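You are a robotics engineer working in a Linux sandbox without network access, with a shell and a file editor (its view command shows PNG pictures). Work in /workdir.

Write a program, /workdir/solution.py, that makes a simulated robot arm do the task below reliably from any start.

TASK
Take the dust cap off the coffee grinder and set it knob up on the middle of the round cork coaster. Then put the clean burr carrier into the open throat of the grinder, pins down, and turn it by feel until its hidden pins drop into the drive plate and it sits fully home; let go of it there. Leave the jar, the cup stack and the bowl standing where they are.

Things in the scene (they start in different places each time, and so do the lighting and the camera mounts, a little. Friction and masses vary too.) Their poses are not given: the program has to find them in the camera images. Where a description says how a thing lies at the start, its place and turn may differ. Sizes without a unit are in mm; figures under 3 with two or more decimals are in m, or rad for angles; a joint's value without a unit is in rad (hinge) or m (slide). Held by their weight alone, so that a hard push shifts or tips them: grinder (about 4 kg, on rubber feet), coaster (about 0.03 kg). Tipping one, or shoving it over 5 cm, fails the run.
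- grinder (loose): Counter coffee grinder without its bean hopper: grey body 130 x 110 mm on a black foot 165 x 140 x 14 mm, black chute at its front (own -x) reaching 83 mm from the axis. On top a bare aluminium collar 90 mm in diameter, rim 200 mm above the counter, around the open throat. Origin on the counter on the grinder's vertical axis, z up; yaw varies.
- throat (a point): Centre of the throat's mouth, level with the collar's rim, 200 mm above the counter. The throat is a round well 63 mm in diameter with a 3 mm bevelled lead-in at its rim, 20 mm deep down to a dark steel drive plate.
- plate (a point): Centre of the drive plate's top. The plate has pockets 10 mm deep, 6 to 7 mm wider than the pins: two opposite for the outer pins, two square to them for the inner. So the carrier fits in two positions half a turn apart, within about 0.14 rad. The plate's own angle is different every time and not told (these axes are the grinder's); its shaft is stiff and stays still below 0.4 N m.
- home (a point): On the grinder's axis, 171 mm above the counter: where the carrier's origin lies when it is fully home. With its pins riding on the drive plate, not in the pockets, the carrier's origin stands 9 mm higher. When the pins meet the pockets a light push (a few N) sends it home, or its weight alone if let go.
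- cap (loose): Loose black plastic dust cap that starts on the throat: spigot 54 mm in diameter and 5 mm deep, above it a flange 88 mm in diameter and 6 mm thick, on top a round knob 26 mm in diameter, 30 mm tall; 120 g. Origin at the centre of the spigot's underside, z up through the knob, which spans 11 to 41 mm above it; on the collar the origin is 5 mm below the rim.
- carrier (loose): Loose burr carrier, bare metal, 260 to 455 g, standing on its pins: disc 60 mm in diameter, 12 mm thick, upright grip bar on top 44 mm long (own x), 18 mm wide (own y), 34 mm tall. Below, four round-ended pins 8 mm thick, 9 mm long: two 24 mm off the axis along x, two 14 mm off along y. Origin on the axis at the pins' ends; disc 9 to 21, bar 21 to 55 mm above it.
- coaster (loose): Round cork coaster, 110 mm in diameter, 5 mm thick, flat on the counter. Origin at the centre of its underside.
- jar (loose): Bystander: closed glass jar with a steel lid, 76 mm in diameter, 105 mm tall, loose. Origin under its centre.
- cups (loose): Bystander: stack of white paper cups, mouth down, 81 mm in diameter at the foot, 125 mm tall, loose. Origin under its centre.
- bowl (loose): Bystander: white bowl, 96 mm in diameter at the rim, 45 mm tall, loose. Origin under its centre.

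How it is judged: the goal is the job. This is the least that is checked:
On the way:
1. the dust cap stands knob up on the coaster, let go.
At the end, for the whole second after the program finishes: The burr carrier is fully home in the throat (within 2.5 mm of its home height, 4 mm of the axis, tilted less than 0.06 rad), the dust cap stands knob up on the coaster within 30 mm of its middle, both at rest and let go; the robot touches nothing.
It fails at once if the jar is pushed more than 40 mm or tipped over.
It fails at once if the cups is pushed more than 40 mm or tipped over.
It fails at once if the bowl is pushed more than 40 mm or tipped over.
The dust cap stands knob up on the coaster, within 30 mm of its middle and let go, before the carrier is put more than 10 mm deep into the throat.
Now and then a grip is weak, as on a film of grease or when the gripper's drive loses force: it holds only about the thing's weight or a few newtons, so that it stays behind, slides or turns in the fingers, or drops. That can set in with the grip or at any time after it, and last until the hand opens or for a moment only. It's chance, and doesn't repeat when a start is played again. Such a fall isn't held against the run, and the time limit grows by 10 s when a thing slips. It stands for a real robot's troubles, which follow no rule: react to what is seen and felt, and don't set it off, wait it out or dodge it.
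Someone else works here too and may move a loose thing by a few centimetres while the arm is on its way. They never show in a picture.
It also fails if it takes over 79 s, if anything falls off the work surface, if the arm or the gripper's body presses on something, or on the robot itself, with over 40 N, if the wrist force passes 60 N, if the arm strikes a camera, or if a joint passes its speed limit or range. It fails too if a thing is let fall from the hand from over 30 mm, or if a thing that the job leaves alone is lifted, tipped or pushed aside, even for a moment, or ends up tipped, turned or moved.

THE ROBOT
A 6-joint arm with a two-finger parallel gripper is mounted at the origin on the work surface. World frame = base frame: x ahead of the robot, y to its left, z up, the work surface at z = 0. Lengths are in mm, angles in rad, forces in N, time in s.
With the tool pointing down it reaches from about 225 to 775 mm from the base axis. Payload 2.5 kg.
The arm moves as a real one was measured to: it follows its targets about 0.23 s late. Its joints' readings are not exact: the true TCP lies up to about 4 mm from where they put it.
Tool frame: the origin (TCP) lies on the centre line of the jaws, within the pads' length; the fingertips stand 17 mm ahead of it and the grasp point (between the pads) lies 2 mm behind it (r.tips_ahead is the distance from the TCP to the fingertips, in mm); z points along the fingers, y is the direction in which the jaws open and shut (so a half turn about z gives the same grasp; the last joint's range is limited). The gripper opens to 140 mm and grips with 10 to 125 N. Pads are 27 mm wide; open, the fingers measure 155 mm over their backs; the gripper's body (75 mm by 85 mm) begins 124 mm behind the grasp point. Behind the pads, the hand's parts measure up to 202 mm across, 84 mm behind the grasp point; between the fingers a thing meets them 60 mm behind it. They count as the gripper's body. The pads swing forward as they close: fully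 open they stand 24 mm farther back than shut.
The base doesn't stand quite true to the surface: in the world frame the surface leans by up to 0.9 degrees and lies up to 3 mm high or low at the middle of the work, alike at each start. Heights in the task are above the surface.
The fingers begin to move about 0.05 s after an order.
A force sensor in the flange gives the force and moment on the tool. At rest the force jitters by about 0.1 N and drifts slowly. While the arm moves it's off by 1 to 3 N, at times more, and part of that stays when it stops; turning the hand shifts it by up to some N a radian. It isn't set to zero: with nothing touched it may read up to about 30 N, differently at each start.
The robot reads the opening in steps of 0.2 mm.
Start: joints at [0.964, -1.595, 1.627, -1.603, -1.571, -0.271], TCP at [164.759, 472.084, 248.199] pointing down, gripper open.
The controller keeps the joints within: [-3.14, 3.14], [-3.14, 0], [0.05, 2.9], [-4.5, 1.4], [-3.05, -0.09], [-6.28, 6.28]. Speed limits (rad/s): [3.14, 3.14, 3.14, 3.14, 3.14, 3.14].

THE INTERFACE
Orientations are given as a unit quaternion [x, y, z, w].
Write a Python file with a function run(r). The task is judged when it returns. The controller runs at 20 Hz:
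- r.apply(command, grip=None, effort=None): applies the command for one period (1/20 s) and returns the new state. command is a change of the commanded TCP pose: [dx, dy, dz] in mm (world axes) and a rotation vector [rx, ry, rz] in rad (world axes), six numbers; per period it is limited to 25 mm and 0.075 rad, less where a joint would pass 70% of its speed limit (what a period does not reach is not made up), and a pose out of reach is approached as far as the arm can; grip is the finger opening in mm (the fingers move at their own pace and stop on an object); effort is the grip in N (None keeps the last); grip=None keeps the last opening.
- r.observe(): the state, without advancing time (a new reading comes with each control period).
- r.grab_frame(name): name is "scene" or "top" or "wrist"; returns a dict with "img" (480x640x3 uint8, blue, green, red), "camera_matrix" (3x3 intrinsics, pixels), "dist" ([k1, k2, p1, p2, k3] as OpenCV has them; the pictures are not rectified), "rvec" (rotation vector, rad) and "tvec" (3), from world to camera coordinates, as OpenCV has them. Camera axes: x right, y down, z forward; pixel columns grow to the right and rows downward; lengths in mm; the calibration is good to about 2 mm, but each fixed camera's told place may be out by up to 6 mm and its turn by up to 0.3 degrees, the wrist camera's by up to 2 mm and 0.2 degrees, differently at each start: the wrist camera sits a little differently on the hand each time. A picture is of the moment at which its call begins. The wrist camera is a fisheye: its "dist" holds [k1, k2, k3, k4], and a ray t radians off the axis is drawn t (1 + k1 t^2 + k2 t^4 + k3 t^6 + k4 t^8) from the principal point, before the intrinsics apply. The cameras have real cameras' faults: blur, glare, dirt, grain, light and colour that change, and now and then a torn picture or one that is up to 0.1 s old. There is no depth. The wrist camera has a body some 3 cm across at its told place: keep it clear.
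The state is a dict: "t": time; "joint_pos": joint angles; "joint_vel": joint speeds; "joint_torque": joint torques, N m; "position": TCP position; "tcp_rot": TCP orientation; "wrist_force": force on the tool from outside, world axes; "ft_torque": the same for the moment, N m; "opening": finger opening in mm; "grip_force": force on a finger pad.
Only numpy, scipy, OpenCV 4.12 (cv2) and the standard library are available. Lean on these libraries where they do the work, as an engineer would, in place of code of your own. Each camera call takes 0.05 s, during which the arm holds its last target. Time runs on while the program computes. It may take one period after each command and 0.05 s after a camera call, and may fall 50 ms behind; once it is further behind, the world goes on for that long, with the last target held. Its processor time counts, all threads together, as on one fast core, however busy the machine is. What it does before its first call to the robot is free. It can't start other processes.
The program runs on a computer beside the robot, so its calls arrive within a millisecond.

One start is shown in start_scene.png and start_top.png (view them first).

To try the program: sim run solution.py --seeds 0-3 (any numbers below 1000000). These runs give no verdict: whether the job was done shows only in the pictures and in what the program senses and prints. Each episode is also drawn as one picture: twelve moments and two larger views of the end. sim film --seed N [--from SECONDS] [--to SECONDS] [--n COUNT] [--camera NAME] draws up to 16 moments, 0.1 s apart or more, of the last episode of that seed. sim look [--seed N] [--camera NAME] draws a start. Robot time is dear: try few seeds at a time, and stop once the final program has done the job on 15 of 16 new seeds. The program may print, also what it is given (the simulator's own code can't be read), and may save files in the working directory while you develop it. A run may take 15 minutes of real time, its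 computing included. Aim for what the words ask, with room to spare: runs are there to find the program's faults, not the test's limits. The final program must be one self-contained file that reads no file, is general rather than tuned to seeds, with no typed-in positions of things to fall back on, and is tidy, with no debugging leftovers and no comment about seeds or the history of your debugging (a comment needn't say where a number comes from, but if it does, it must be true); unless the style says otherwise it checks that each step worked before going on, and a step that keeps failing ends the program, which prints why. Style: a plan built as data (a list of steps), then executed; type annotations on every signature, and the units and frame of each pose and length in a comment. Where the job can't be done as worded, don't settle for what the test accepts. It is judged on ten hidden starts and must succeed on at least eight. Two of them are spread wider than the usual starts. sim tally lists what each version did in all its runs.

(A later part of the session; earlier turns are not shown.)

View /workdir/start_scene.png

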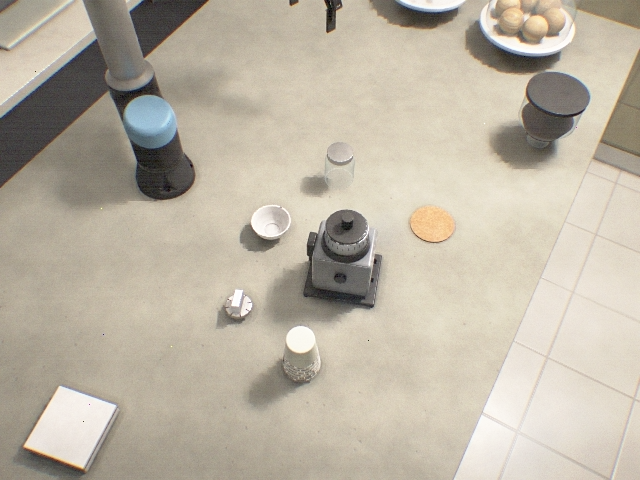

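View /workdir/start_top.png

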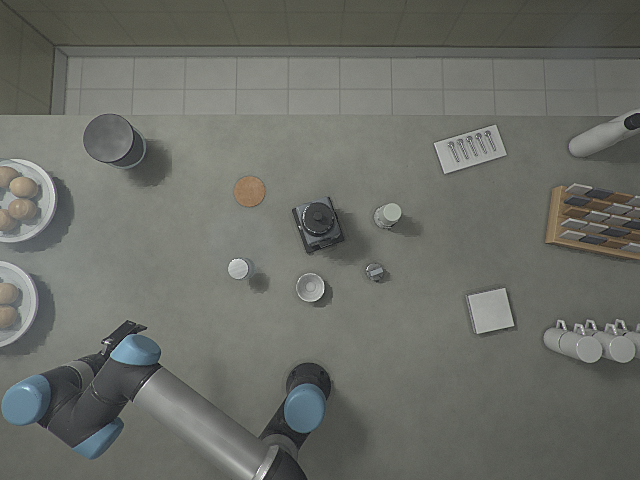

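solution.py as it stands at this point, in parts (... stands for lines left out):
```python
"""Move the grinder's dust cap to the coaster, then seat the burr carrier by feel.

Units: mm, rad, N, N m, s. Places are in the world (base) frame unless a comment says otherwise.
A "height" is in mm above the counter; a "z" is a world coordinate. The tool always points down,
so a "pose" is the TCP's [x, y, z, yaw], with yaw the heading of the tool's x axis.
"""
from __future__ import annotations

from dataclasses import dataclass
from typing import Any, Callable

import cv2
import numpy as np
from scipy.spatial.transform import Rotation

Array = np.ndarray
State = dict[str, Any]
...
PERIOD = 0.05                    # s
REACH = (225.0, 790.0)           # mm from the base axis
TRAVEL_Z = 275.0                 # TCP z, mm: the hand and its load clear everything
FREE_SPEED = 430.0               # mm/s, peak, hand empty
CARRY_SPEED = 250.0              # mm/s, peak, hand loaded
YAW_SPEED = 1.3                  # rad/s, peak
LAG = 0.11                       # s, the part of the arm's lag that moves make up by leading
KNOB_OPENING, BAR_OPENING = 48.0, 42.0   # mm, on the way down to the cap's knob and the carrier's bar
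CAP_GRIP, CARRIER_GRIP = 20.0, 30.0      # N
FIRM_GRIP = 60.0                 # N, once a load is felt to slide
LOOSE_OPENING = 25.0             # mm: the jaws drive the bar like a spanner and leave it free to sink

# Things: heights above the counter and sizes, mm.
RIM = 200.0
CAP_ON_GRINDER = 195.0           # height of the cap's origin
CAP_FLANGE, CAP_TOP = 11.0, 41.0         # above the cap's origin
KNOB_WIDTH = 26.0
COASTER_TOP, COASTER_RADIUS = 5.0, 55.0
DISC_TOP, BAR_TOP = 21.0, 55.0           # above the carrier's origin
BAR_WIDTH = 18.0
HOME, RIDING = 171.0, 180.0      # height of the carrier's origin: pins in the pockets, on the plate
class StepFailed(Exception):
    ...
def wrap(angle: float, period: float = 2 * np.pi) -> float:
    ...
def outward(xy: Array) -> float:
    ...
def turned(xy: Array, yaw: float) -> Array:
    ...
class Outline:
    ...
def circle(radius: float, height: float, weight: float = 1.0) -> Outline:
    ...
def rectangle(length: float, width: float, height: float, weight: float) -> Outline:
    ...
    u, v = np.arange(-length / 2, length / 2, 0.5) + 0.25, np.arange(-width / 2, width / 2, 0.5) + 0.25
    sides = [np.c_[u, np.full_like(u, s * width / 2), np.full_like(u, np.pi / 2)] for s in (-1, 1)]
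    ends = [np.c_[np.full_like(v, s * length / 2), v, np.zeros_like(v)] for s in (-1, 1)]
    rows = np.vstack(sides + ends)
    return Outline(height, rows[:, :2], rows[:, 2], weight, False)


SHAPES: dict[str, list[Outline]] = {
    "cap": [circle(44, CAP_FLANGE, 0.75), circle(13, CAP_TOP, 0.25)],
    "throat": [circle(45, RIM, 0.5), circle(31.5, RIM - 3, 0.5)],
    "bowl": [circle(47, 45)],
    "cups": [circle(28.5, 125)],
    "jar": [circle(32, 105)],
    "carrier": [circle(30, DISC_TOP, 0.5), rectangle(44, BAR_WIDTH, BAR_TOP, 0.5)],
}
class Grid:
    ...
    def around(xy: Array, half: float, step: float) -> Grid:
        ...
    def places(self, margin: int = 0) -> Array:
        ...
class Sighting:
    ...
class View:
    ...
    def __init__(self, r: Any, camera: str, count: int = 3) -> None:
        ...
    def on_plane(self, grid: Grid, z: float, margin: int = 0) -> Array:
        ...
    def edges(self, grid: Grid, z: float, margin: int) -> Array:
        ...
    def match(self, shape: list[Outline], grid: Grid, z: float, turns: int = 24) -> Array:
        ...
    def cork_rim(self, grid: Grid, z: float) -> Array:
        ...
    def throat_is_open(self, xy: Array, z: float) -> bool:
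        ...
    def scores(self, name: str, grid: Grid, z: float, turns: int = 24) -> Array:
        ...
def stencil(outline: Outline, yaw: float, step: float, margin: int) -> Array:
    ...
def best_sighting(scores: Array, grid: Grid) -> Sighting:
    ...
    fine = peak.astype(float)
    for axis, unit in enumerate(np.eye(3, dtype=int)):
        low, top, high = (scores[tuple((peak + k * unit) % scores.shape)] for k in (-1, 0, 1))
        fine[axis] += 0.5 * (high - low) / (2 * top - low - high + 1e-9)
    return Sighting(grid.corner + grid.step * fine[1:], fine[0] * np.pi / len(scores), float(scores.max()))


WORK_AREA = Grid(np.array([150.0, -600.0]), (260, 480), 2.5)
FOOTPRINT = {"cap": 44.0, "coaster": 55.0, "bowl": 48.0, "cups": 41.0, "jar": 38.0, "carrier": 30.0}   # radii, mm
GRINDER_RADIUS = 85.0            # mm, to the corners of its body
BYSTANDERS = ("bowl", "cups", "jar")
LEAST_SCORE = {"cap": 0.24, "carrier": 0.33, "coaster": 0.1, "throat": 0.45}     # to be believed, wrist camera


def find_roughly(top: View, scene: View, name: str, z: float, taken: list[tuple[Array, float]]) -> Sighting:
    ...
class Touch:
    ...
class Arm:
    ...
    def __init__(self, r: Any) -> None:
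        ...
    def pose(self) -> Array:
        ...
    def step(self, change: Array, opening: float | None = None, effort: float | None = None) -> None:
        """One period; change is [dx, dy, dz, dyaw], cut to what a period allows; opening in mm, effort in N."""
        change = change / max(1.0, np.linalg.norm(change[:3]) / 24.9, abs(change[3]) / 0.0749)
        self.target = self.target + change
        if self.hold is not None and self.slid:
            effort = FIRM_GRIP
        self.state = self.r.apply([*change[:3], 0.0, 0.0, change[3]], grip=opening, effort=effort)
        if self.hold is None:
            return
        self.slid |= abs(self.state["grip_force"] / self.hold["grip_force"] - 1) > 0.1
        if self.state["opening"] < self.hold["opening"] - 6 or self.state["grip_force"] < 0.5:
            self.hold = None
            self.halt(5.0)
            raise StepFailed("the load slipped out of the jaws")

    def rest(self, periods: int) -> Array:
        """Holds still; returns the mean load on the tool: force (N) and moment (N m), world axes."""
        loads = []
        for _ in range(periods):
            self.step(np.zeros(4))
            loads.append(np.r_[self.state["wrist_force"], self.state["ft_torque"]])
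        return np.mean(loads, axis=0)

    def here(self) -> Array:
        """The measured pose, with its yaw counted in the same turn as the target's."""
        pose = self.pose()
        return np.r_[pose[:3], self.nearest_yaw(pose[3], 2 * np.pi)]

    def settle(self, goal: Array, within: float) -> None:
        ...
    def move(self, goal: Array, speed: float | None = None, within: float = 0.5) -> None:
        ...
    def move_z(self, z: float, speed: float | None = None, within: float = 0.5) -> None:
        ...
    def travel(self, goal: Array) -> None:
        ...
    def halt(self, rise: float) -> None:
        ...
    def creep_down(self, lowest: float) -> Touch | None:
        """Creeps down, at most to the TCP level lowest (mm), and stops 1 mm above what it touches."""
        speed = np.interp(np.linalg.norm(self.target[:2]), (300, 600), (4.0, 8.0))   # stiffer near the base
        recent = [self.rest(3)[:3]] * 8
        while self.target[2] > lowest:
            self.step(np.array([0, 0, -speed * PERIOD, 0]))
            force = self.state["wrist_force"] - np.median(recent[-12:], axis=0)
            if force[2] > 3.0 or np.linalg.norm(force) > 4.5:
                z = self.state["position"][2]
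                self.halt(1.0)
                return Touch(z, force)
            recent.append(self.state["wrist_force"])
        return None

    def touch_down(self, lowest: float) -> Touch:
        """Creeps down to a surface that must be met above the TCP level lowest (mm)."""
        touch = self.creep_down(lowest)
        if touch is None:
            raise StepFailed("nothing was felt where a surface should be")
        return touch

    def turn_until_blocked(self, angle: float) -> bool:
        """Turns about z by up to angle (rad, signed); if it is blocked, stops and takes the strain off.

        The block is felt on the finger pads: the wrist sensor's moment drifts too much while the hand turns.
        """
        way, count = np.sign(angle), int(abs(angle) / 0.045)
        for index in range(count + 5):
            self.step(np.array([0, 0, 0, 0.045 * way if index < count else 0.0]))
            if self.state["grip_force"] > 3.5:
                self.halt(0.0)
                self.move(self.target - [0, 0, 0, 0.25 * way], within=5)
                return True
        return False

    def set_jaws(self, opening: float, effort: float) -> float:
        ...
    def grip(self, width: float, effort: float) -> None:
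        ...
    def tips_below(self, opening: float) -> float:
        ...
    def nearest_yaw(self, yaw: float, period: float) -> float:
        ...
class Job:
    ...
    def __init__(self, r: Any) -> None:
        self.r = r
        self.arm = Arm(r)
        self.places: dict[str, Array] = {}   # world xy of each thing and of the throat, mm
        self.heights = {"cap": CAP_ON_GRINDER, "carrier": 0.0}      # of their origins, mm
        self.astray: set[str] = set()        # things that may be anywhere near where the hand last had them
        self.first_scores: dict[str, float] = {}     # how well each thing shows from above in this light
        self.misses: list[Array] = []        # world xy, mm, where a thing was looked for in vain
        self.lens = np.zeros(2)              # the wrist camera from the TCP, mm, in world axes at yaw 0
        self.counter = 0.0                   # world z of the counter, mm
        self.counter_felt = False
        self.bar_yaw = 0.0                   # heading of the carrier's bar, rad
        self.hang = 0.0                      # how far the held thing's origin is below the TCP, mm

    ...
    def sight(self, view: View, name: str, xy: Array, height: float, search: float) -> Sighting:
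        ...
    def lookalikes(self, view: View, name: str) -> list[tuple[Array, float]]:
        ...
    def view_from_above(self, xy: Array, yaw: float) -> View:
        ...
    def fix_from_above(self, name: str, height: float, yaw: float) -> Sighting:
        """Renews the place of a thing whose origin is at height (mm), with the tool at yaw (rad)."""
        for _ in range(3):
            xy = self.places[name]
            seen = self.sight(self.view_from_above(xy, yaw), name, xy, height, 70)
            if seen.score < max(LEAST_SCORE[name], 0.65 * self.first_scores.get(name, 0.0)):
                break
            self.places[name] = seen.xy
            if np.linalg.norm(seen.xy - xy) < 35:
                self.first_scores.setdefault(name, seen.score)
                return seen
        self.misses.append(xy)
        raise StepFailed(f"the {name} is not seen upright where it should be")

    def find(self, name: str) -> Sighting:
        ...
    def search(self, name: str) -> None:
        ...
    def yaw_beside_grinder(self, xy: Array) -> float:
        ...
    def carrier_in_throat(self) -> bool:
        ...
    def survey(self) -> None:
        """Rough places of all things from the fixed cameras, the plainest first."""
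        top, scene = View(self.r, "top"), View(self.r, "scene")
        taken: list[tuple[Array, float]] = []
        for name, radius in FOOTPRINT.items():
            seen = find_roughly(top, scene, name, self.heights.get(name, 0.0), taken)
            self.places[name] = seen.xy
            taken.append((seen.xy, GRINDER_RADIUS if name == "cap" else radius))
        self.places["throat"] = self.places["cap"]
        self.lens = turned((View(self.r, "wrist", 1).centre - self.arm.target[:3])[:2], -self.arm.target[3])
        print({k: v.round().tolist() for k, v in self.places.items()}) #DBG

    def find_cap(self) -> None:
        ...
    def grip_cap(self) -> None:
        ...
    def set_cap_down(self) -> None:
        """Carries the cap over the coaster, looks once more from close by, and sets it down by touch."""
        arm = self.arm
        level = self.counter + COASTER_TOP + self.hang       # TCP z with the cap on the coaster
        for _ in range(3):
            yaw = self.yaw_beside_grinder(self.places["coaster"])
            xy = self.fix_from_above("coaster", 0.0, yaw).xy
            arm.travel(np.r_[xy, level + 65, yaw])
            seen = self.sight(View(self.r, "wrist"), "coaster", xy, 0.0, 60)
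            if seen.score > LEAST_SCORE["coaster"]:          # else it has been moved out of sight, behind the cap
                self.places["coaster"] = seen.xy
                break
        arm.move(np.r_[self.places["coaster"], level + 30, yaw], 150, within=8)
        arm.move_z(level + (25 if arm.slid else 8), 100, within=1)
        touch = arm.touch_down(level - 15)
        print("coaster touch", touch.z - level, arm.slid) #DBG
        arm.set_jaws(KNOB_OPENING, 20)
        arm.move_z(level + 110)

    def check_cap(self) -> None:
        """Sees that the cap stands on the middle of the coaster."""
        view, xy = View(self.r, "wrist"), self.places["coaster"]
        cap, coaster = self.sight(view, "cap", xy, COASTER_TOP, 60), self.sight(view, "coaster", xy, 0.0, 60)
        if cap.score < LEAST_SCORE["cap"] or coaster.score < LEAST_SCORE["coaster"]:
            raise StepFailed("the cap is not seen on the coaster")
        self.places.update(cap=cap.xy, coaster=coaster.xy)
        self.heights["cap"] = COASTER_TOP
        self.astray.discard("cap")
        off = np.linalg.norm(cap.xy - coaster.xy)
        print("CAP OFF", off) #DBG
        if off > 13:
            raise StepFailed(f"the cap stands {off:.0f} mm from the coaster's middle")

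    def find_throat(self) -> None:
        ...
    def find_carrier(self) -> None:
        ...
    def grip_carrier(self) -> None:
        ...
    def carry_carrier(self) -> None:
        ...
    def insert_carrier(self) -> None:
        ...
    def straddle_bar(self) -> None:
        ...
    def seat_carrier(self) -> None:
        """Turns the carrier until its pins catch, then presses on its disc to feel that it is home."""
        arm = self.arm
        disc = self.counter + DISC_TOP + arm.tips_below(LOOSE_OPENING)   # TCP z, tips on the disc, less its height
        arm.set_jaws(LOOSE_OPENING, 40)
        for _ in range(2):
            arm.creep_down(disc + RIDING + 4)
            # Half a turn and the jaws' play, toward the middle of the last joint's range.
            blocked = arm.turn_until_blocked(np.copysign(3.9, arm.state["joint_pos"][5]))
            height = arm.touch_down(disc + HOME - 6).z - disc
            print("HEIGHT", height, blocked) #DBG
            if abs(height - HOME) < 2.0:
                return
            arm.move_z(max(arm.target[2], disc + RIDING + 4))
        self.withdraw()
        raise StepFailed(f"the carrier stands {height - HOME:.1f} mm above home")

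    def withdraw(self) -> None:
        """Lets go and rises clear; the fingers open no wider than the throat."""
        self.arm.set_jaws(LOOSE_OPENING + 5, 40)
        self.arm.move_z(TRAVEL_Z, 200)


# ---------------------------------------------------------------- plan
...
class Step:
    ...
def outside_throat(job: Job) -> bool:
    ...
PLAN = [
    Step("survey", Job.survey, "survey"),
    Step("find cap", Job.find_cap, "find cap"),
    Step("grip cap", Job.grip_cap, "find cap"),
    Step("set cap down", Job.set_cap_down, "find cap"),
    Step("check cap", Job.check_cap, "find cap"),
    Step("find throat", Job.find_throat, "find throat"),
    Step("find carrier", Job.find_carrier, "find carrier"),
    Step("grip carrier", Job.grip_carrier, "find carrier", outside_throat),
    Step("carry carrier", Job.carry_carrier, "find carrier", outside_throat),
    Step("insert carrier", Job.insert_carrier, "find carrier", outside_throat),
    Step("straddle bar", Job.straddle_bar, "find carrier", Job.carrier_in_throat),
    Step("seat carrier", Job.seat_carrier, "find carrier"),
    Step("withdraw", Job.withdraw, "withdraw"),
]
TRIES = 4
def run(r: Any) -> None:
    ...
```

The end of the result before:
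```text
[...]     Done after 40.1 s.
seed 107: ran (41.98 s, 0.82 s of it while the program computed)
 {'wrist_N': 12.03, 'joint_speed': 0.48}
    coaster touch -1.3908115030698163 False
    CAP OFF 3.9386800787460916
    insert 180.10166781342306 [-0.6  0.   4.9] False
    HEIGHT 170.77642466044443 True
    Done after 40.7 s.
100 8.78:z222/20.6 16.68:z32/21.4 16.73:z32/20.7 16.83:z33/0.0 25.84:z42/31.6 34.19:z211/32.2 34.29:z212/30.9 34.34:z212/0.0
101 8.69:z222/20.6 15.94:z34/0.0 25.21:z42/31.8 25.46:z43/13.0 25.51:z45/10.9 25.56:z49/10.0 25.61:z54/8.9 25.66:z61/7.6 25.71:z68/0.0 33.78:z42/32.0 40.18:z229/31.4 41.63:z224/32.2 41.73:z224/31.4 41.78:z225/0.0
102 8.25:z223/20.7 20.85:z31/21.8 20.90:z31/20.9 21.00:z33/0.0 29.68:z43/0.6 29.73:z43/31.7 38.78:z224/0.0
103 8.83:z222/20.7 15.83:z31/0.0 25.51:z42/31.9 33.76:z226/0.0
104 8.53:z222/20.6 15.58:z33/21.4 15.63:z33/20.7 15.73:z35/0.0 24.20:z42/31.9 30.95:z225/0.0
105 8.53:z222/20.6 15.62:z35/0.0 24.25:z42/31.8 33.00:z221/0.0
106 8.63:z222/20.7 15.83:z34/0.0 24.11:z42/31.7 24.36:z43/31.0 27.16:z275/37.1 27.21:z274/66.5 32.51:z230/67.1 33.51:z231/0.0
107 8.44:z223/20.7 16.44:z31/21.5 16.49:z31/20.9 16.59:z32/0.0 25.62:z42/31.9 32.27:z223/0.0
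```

```bash
cd /workdir; python3 - <<'E'
s=open('solution.py').read()
s=''.join(l for l in s.splitlines(True) if '#DBG' not in l)
def rep(a,b):
    global s
    assert s.count(a)==1,(s.count(a),a);s=s.replace(a,b)
def between(a,b,new):
    global s
    i=s.index(a);j=s.index(b,i);s=s[:i]+new+s[j:]
between('        if self.hold is None:\n            return\n        self.slid','    def rest(','''        if self.hold is not None:
            self.watch_load(self.hold)

    def watch_load(self, hold: State) -> None:
        """Notes a slide; if the pads lose their load, stops and sees whether the jaws close on nothing."""
        self.slid |= abs(self.state["grip_force"] / hold["grip_force"] - 1) > 0.1
        if self.state["opening"] > hold["opening"] - 6 and self.state["grip_force"] > 0.5:
            return
        self.hold = None
        self.halt(5.0)
        self.rest(4)
        if self.state["opening"] > hold["opening"] - 6 and self.state["grip_force"] > 0.5:
            self.hold = hold
            raise StepFailed("the grip gave way for a moment")
        raise StepFailed("the load slipped out of the jaws")

''')
between('    def rest(','    def here(','''    def rest(self, periods: int) -> Array:
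        """Holds still; returns the mean force on the tool (N, world axes)."""
        forces = []
        for _ in range(periods):
            self.step(np.zeros(4))
            forces.append(self.state["wrist_force"])
        return np.mean(forces, axis=0)

''')
rep('[self.rest(3)[:3]] * 8','[self.rest(3)] * 8')
rep('angle: float) -> bool:\n        """Turns','angle: float) -> None:\n        """Turns')
rep('''within=5)
                return True
        return False
''','''within=5)
                return
''')
rep('way, count = np.sign(angle), int(abs(angle) / 0.045)','way, count = np.sign(angle), int(abs(angle) / (SEAT_SPEED * PERIOD))')
rep('0.045 * way if index < count else 0.0]))','way * SEAT_SPEED * PERIOD if index < count else 0.0]))')
rep('for index in range(count + 5):','for index in range(count + 5):       # the last periods let the arm catch up')
rep('LAG = ','SEAT_SPEED = 0.9                 # rad/s, turning the carrier in the throat\nLAG = ')
rep('blocked = arm.turn_until','arm.turn_until')
rep('touch = arm.touch_down(level - 15)','arm.touch_down(level - 15)')
rep('''mm from the coaster's middle")
''','''mm from the coaster's middle")
        print(f"The cap stands on the coaster, {off:.0f} mm from its middle.")
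''')
rep('''            if abs(height - HOME) < 2.0:
''','''            if abs(height - HOME) < 2.0:
                print(f"The carrier sits {height - HOME:+.1f} mm from its home height.")
''')
rep('''            self.places[name] = seen.xy
            taken.append''','''            if name not in BYSTANDERS and seen.score < 0.15:
                raise StepFailed(f"the fixed cameras do not show the {name}")
            self.places[name] = seen.xy
            taken.append''')
rep('''        self.arm.move_z(TRAVEL_Z, 200)
''','''        self.arm.move_z(TRAVEL_Z, 200)
        if self.arm.state["grip_force"] > 1.0:
            raise StepFailed("something still presses on the fingers")
''')
rep('''Turns the carrier until its pins catch, then presses on its disc to feel that it is home."""''','''Turns the carrier until its pins catch, then presses on its disc to feel that it is home.

        The jaws are eased so that its weight bears on the plate and the stiff arm cannot bind it in the well.
        """''')
rep('''so a "pose" is the TCP's [x, y, z, yaw], with yaw the heading of the tool's x axis.
''','''so a "pose" is the TCP's [x, y, z, yaw], with yaw the heading of the tool's x axis.

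The fixed cameras give rough places and the wrist camera fine ones, both by matching each thing's
known edges. Levels are found by touch. PLAN, at the end, lists the steps and where each is retried from.
''')
rep('WORK_AREA = Grid(np.array([150.0, -600.0]), (260, 480), 2.5)','WORK_AREA = Grid(np.array([150.0, -600.0]), (260, 480), 2.5)     # the counter ahead of the robot; world, mm')
rep('RIM = 200.0\n','RIM = 200.0                      # height of the collar\'s rim\n')
rep('SHAPES: dict','# Radii, sizes and heights in mm, in each thing\'s own frame (the throat\'s is the grinder\'s).\nSHAPES: dict')
rep('        self.counter_felt = False\n','        self.counter_felt = False            # until then it is taken to be at z = 0\n')
open('solution.py','w').write(s)
E
python3 -c "import solution"; awk 'length>120{print FILENAME": "FNR}' solution.py; wc -l solution.py; sed -n '1,/^class Job/p' solution.py
```

```text
743 solution.py
"""Move the grinder's dust cap to the coaster, then seat the burr carrier by feel.

Units: mm, rad, N, N m, s. Places are in the world (base) frame unless a comment says otherwise.
A "height" is in mm above the counter; a "z" is a world coordinate. The tool always points down,
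so a "pose" is the TCP's [x, y, z, yaw], with yaw the heading of the tool's x axis.

The fixed cameras give rough places and the wrist camera fine ones, both by matching each thing's
known edges. Levels are found by touch. PLAN, at the end, lists the steps and where each is retried from.
"""
from __future__ import annotations

from dataclasses import dataclass
from typing import Any, Callable

import cv2
import numpy as np
from scipy.spatial.transform import Rotation

Array = np.ndarray
State = dict[str, Any]

# Robot.
PERIOD = 0.05                    # s
REACH = (225.0, 790.0)           # mm from the base axis
TRAVEL_Z = 275.0                 # TCP z, mm: the hand and its load clear everything
FREE_SPEED = 430.0               # mm/s, peak, hand empty
CARRY_SPEED = 250.0              # mm/s, peak, hand loaded
YAW_SPEED = 1.3                  # rad/s, peak
SEAT_SPEED = 0.9                 # rad/s, turning the carrier in the throat
LAG = 0.11                       # s, the part of the arm's lag that moves make up by leading
KNOB_OPENING, BAR_OPENING = 48.0, 42.0   # mm, on the way down to the cap's knob and the carrier's bar
CAP_GRIP, CARRIER_GRIP = 20.0, 30.0      # N
FIRM_GRIP = 60.0                 # N, once a load is felt to slide
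LOOSE_OPENING = 25.0             # mm: the jaws drive the bar like a spanner and leave it free to sink

# Things: heights above the counter and sizes, mm.
RIM = 200.0                      # height of the collar's rim
CAP_ON_GRINDER = 195.0           # height of the cap's origin
CAP_FLANGE, CAP_TOP = 11.0, 41.0         # above the cap's origin
KNOB_WIDTH = 26.0
COASTER_TOP, COASTER_RADIUS = 5.0, 55.0
DISC_TOP, BAR_TOP = 21.0, 55.0           # above the carrier's origin
BAR_WIDTH = 18.0
HOME, RIDING = 171.0, 180.0      # height of the carrier's origin: pins in the pockets, on the plate


class StepFailed(Exception):
    """A step's check did not pass; the message says why."""


def wrap(angle: float, period: float = 2 * np.pi) -> float:
    """The angle (rad) brought within half a period of zero."""
    return (angle + period / 2) % period - period / 2


def outward(xy: Array) -> float:
    """The heading (rad) of a world place: as a yaw, it puts the wrist camera on the hand's far side."""
    return float(np.arctan2(xy[1], xy[0]))


def turned(xy: Array, yaw: float) -> Array:
    """Plane vectors (..., 2), mm, turned by yaw (rad) about z."""
    c, s = np.cos(yaw), np.sin(yaw)
    return xy @ np.array([[c, s], [-s, c]])


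# ---------------------------------------------------------------- vision

@dataclass(frozen=True)
class Outline:
    """A level edge of a thing, in the thing's own frame."""
    height: float                # mm above the thing's origin
    points: Array                # (n, 2), mm
    normals: Array               # (n,), heading of the edge's normal, rad
    weight: float                # its share of the thing's match score
    round: bool


def circle(radius: float, height: float, weight: float = 1.0) -> Outline:
    """A circle about the thing's axis; radius and height in mm."""
    a = np.linspace(0, 2 * np.pi, 360, endpoint=False)
    return Outline(height, radius * np.c_[np.cos(a), np.sin(a)], a, weight, True)


def rectangle(length: float, width: float, height: float, weight: float) -> Outline:
    """A rectangle about the thing's axis, long along its x; sizes in mm."""
    u, v = np.arange(-length / 2, length / 2, 0.5) + 0.25, np.arange(-width / 2, width / 2, 0.5) + 0.25
    sides = [np.c_[u, np.full_like(u, s * width / 2), np.full_like(u, np.pi / 2)] for s in (-1, 1)]
    ends = [np.c_[np.full_like(v, s * length / 2), v, np.zeros_like(v)] for s in (-1, 1)]
    rows = np.vstack(sides + ends)
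    return Outline(height, rows[:, :2], rows[:, 2], weight, False)


# Radii, sizes and heights in mm, in each thing's own frame (the throat's is the grinder's).
SHAPES: dict[str, list[Outline]] = {
    "cap": [circle(44, CAP_FLANGE, 0.75), circle(13, CAP_TOP, 0.25)],
    "throat": [circle(45, RIM, 0.5), circle(31.5, RIM - 3, 0.5)],
    "bowl": [circle(47, 45)],
    "cups": [circle(28.5, 125)],
    "jar": [circle(32, 105)],
    "carrier": [circle(30, DISC_TOP, 0.5), rectangle(44, BAR_WIDTH, BAR_TOP, 0.5)],
}


@dataclass(frozen=True)
class Grid:
    """A level lattice of places: axis 0 along world x, axis 1 along world y."""
    corner: Array                # world xy of cell (0, 0), mm
    shape: tuple[int, int]
    step: float                  # mm

    @staticmethod
    def around(xy: Array, half: float, step: float) -> Grid:
        """The square reaching half (mm) each way from the world place xy (mm)."""
        n = int(half / step)
        return Grid(np.asarray(xy, float) - n * step, (2 * n + 1, 2 * n + 1), step)

    def places(self, margin: int = 0) -> Array:
        """World xy (mm) of every cell, with margin more cells on each side."""
        cells = np.mgrid[-margin:self.shape[0] + margin, -margin:self.shape[1] + margin]
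        return (self.corner + self.step * np.moveaxis(cells, 0, -1)).astype(np.float32)


@dataclass(frozen=True)
class Sighting:
    """Where a thing was seen."""
    xy: Array                    # world, mm
    yaw: float                   # rad, modulo a half turn; 0 for round things
    score: float                 # 1: every edge of its shape was seen


class View:
    """The median of a few pictures from a camera at rest, which drops grain and torn frames."""

    def __init__(self, r: Any, camera: str, count: int = 3) -> None:
        frames = [r.grab_frame(camera) for _ in range(count)]
        median = np.sort([f["img"] for f in frames], axis=0)[count // 2]
        self.image = np.log(median.astype(np.float32) + 20)      # log: edges keep their size in shade
        last = frames[-1]
        self.matrix, self.dist = np.array(last["camera_matrix"]), np.array(last["dist"])
        self.rotation = Rotation.from_rotvec(np.array(last["rvec"])).as_matrix()
        self.shift = np.array(last["tvec"])
        self.centre = -self.rotation.T @ self.shift              # world, mm

    def on_plane(self, grid: Grid, z: float, margin: int = 0) -> Array:
        """The picture as it falls on the grid's cells at the world level z (mm)."""
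        xy = grid.places(margin)
        size = (xy.shape[1], xy.shape[0])
        cell_to_world = np.array([[0, grid.step, xy[0, 0, 0]], [grid.step, 0, xy[0, 0, 1]], [0, 0, z]])
        cell_to_camera = self.rotation @ cell_to_world + np.outer(self.shift, [0, 0, 1])
        lens = cv2.fisheye if len(self.dist) == 4 else cv2
        u, v = lens.initUndistortRectifyMap(self.matrix, self.dist, np.eye(3), np.linalg.inv(cell_to_camera),
                                            size, cv2.CV_32FC1)
        return cv2.remap(self.image, u, v, cv2.INTER_CUBIC, borderMode=cv2.BORDER_REPLICATE)

    def edges(self, grid: Grid, z: float, margin: int) -> Array:
        """Per cell (cos, sin) of twice the edge's heading, of length 0 (grain) to 1 (a clear edge)."""
        flat = self.on_plane(grid, z, margin)
        light = cv2.GaussianBlur(flat.mean(axis=2), (0, 0), 0.7)
        tint = cv2.GaussianBlur(flat[..., 2] - flat[..., 0], (0, 0), 1.2)
        planes = [(cv2.Sobel(p, -1, 0, 1), cv2.Sobel(p, -1, 1, 0)) for p in (light, 0.4 * tint)]
        xx, yy, xy = (sum(g[i] * g[j] for g in planes) for i, j in ((0, 0), (1, 1), (0, 1)))
        grain = 8 * np.median((xx + yy)[::3, ::3]) + 1e-6
        return np.dstack([xx - yy, 2 * xy]) / (xx + yy + np.float32(grain))[..., None]

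    def match(self, shape: list[Outline], grid: Grid, z: float, turns: int = 24) -> Array:
        """Scores (turn, cell x, cell y) of a shape whose origin is at the world level z (mm).

        Turn k is a yaw of k pi / turns; a round shape has one turn only.
        """
        total = np.zeros((1, *grid.shape), np.float32)
        for outline in shape:
            margin = int(np.linalg.norm(outline.points, axis=1).max() / grid.step) + 4
            edges = self.edges(grid, z + outline.height, margin)
            yaws = [0.0] if outline.round else np.arange(turns) * np.pi / turns
            total = total + np.array([cv2.matchTemplate(edges, stencil(outline, yaw, grid.step, margin), cv2.TM_CCORR)
                                      for yaw in yaws])
        return total

    def cork_rim(self, grid: Grid, z: float) -> Array:
        """Scores (1, cell x, cell y): how much of a coaster's rim is seen as cork inside, counter outside.

        Its colour tells the rim from the edge of a cap that is held over it or stands on it.
        """
        margin = int(65 / grid.step)
        flat = self.on_plane(grid, z + COASTER_TOP, margin)
        tint = cv2.GaussianBlur(flat[..., 2] - flat[..., 0], (0, 0), 1.0)
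        tint -= np.median(tint)
        cork = np.clip(tint / max(0.7 * tint.max(), 0.15), 0, 1)
        past_rim = np.linalg.norm(Grid.around(np.zeros(2), 65, grid.step).places(), axis=2) - COASTER_RADIUS
        band = -past_rim * np.exp(-0.5 * (past_rim / 3) ** 2)
        band = band.clip(min=0) / band.clip(min=0).sum() - band.clip(max=0) / band.clip(max=0).sum()
        return cv2.matchTemplate(cork, band.astype(np.float32), cv2.TM_CCORR)[None]

    def throat_is_open(self, xy: Array, z: float) -> bool:
        """Whether the collar, its mouth at the world place xy and level z (mm), is bright about a dark well."""
        grid = Grid.around(xy, 45, 1.0)
        light, radius = self.on_plane(grid, z).mean(axis=2), np.linalg.norm(grid.places() - xy, axis=2)
        return bool(np.median(light[(radius > 35) & (radius < 42)]) - np.median(light[radius < 24]) > 0.3)

    def scores(self, name: str, grid: Grid, z: float, turns: int = 24) -> Array:
        """Scores (turn, cell x, cell y) of the named thing with its origin at the world level z (mm)."""
        return self.cork_rim(grid, z) if name == "coaster" else self.match(SHAPES[name], grid, z, turns)


def stencil(outline: Outline, yaw: float, step: float, margin: int) -> Array:
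    """The edges an outline turned by yaw (rad) leaves on cells of step mm, as View.edges gives them."""
    cells = np.arange(-margin, margin + 1)
    at = turned(outline.points, yaw) / step
    near = np.exp(-0.5 * ((cells[:, None, None] - at) / 0.8) ** 2)
    near /= near.sum(axis=0)
    twice = 2 * (outline.normals + yaw)
    parts = [(near[..., 0] * part) @ near[..., 1].T for part in (np.cos(twice), np.sin(twice))]
    return (np.dstack(parts) * outline.weight / len(at)).astype(np.float32)


def best_sighting(scores: Array, grid: Grid) -> Sighting:
    """The peak of scores (turn, cell x, cell y), interpolated between the cells and turns."""
    peak = np.array(np.unravel_index(scores.argmax(), scores.shape))
    fine = peak.astype(float)
    for axis, unit in enumerate(np.eye(3, dtype=int)):
        low, top, high = (scores[tuple((peak + k * unit) % scores.shape)] for k in (-1, 0, 1))
        fine[axis] += 0.5 * (high - low) / (2 * top - low - high + 1e-9)
    return Sighting(grid.corner + grid.step * fine[1:], fine[0] * np.pi / len(scores), float(scores.max()))


WORK_AREA = Grid(np.array([150.0, -600.0]), (260, 480), 2.5)     # the counter ahead of the robot; world, mm
FOOTPRINT = {"cap": 44.0, "coaster": 55.0, "bowl": 48.0, "cups": 41.0, "jar": 38.0, "carrier": 30.0}   # radii, mm
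GRINDER_RADIUS = 85.0            # mm, to the corners of its body
BYSTANDERS = ("bowl", "cups", "jar")
LEAST_SCORE = {"cap": 0.24, "carrier": 0.33, "coaster": 0.1, "throat": 0.45}     # to be believed, wrist camera


def find_roughly(top: View, scene: View, name: str, z: float, taken: list[tuple[Array, float]]) -> Sighting:
    """The likeliest place of a thing, origin at the world level z (mm), from the two fixed cameras.

    taken lists circles (world xy, radius; mm) where it cannot stand. The oblique view may disagree by
    the cameras' errors, may be blocked, and cannot vouch for a place on its own.
    """
    above, aslant = (view.scores(name, WORK_AREA, z, turns=10).max(axis=0) for view in (top, scene))
    aslant = cv2.dilate(aslant, cv2.getStructuringElement(cv2.MORPH_ELLIPSE, (13, 13)))
    scores = (above + np.minimum(aslant, above + 0.2)) / 2
    if name == "carrier":                    # small and glinting: a dense knot of edges is its best sign
        above, aslant = (cv2.blur(np.linalg.norm(view.edges(WORK_AREA, z + 30, 0), axis=2), (19, 19))
                         for view in (top, scene))
        scores *= above + np.minimum(aslant, above)
    places = WORK_AREA.places()
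    reach = np.linalg.norm(places, axis=2)
    scores *= (reach > REACH[0]) & (reach < REACH[1])
    for xy, radius in taken:
        scores *= np.linalg.norm(places - xy, axis=2) > radius + FOOTPRINT[name] - 5
    return best_sighting(scores[None], WORK_AREA)


# ---------------------------------------------------------------- arm

@dataclass(frozen=True)
class Touch:
    """A contact felt on the way down."""
    z: float                     # the TCP's world z, mm
    force: Array                 # on the tool, world axes, N


class Arm:
    """Moves the downward-pointing tool and keeps watch on what it holds."""

    def __init__(self, r: Any) -> None:
        self.r = r
        self.state: State = r.observe()
        self.target = self.pose()            # the commanded pose; its yaw is not wrapped
        self.hold: State | None = None       # the state when the jaws took hold, while they hold
        self.slid = False                    # the pad force has changed: the load has slid and hangs lower

    def pose(self) -> Array:
        """The measured pose."""
        axis = Rotation.from_quat(self.state["tcp_rot"]).apply([1, 0, 0])
        return np.r_[self.state["position"], np.arctan2(axis[1], axis[0])]

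    def step(self, change: Array, opening: float | None = None, effort: float | None = None) -> None:
        """One period; change is [dx, dy, dz, dyaw], cut to what a period allows; opening in mm, effort in N."""
        change = change / max(1.0, np.linalg.norm(change[:3]) / 24.9, abs(change[3]) / 0.0749)
        self.target = self.target + change
        if self.hold is not None and self.slid:
            effort = FIRM_GRIP
        self.state = self.r.apply([*change[:3], 0.0, 0.0, change[3]], grip=opening, effort=effort)
        if self.hold is not None:
            self.watch_load(self.hold)

    def watch_load(self, hold: State) -> None:
        """Notes a slide; if the pads lose their load, stops and sees whether the jaws close on nothing."""
        self.slid |= abs(self.state["grip_force"] / hold["grip_force"] - 1) > 0.1
        if self.state["opening"] > hold["opening"] - 6 and self.state["grip_force"] > 0.5:
            return
        self.hold = None
        self.halt(5.0)
        self.rest(4)
        if self.state["opening"] > hold["opening"] - 6 and self.state["grip_force"] > 0.5:
            self.hold = hold
            raise StepFailed("the grip gave way for a moment")
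        raise StepFailed("the load slipped out of the jaws")

    def rest(self, periods: int) -> Array:
        """Holds still; returns the mean force on the tool (N, world axes)."""
        forces = []
        for _ in range(periods):
            self.step(np.zeros(4))
            forces.append(self.state["wrist_force"])
        return np.mean(forces, axis=0)

    def here(self) -> Array:
        """The measured pose, with its yaw counted in the same turn as the target's."""
        pose = self.pose()
        return np.r_[pose[:3], self.nearest_yaw(pose[3], 2 * np.pi)]

    def settle(self, goal: Array, within: float) -> None:
        """Commands the pose goal and waits until the tool is within so many mm of it."""
        for _ in range(3):
            for _ in range(24):
                self.step(goal - self.target)
                error = goal - self.here()
                if np.allclose(goal, self.target) and np.linalg.norm(error[:3]) + 100 * abs(error[3]) < within:
                    return
            self.target = self.here()        # the controller does not make up commands it had to cut
        raise StepFailed("the arm does not reach its goal")

    def move(self, goal: Array, speed: float | None = None, within: float = 0.5) -> None:
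        """A smooth straight move to a pose (peak speed in mm/s) that backs off if the hand meets something."""
        speed = speed or (FREE_SPEED if self.hold is None else CARRY_SPEED)
        start, forces, slid = self.target, [self.state["wrist_force"]], self.slid
        length = np.linalg.norm((goal - start)[:3])
        seconds = max(1.5 * length / speed, 1.5 * abs((goal - start)[3]) / YAW_SPEED, np.sqrt(length / 250), 0.2)
        for u in np.linspace(0, 1, int(np.ceil(seconds / PERIOD)) + 1)[1:-1]:
            share = u * u * (3 - 2 * u) + LAG * 6 * u * (1 - u) / seconds
            self.step(start + (goal - start) * share - self.target)
            forces.append(self.state["wrist_force"])
            if np.linalg.norm(forces[-1] - np.median(forces[-16:-1], axis=0)) > 15:
                self.halt(10.0)
                raise StepFailed("the hand met something on its way")
            if self.slid and not slid and goal[2] < start[2] - 1:
                self.halt(5.0)
                raise StepFailed("the load slid on the way down")
        self.settle(goal, within)

    def move_z(self, z: float, speed: float | None = None, within: float = 0.5) -> None:
        """Straight up or down to the TCP level z (mm)."""
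        self.move(np.r_[self.target[:2], z, self.target[3]], speed, within)

    def travel(self, goal: Array) -> None:
        """To a pose by way of the travel level."""
        if self.target[2] < TRAVEL_Z - 1:
            self.move_z(TRAVEL_Z, within=20)
        if goal[2] < TRAVEL_Z:
            self.move(np.r_[goal[:2], TRAVEL_Z, goal[3]], within=10)
        self.move(goal)

    def halt(self, rise: float) -> None:
        """Stops short, rise mm above where the tool is; a brief command higher still beats the arm's lag."""
        goal = self.here() + [0, 0, rise, 0]
        for _ in range(2):
            self.step(goal + [0, 0, 3.0 if rise else 0.0, 0] - self.target)
        self.settle(goal, np.inf)

    def creep_down(self, lowest: float) -> Touch | None:
        """Creeps down, at most to the TCP level lowest (mm), and stops 1 mm above what it touches."""
        speed = np.interp(np.linalg.norm(self.target[:2]), (300, 600), (4.0, 8.0))   # stiffer near the base
        recent = [self.rest(3)] * 8
        while self.target[2] > lowest:
            self.step(np.array([0, 0, -speed * PERIOD, 0]))
            force = self.state["wrist_force"] - np.median(recent[-12:], axis=0)
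            if force[2] > 3.0 or np.linalg.norm(force) > 4.5:
                z = self.state["position"][2]
                self.halt(1.0)
                return Touch(z, force)
            recent.append(self.state["wrist_force"])
        return None

    def touch_down(self, lowest: float) -> Touch:
        """Creeps down to a surface that must be met above the TCP level lowest (mm)."""
        touch = self.creep_down(lowest)
        if touch is None:
            raise StepFailed("nothing was felt where a surface should be")
        return touch

    def turn_until_blocked(self, angle: float) -> None:
        """Turns about z by up to angle (rad, signed); if it is blocked, stops and takes the strain off.

        The block is felt on the finger pads: the wrist sensor's moment drifts too much while the hand turns.
        """
        way, count = np.sign(angle), int(abs(angle) / (SEAT_SPEED * PERIOD))
        for index in range(count + 5):       # the last periods let the arm catch up
            self.step(np.array([0, 0, 0, way * SEAT_SPEED * PERIOD if index < count else 0.0]))
            if self.state["grip_force"] > 3.5:
                self.halt(0.0)
                self.move(self.target - [0, 0, 0, 0.25 * way], within=5)
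                return

    def set_jaws(self, opening: float, effort: float) -> float:
        """Drives the fingers (mm, N) until they stand still; returns their opening."""
        self.hold = None
        openings: list[float] = []
        while len(openings) < 4 or (np.ptp(openings[-3:]) > 0.3 and len(openings) < 30):
            self.step(np.zeros(4), opening, effort)
            openings.append(self.state["opening"])
        return openings[-1]

    def grip(self, width: float, effort: float) -> None:
        """Closes gently, with effort (N), on something that should be width mm across."""
        for opening in np.arange(width + 12, width - 2, -3.5):
            self.step(np.zeros(4), opening, effort)
        opening = self.set_jaws(0.0, effort)
        if abs(opening - width) > 4 or self.state["grip_force"] <= 0:
            raise StepFailed(f"the jaws closed to {opening:.1f} mm, not {width:.0f} mm")
        self.hold, self.slid = self.state, False

    def tips_below(self, opening: float) -> float:
        """How far (mm) the fingertips stand below the TCP; they draw back 24 mm as they open to 140 mm."""
        return self.r.tips_ahead - 24 * (opening / 140) ** 2.3

    def nearest_yaw(self, yaw: float, period: float) -> float:
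        """Of the yaws (rad) a whole number of periods from yaw, the one the tool is nearest."""
        return self.target[3] + wrap(yaw - self.target[3], period)


# ---------------------------------------------------------------- job

class Job:
```

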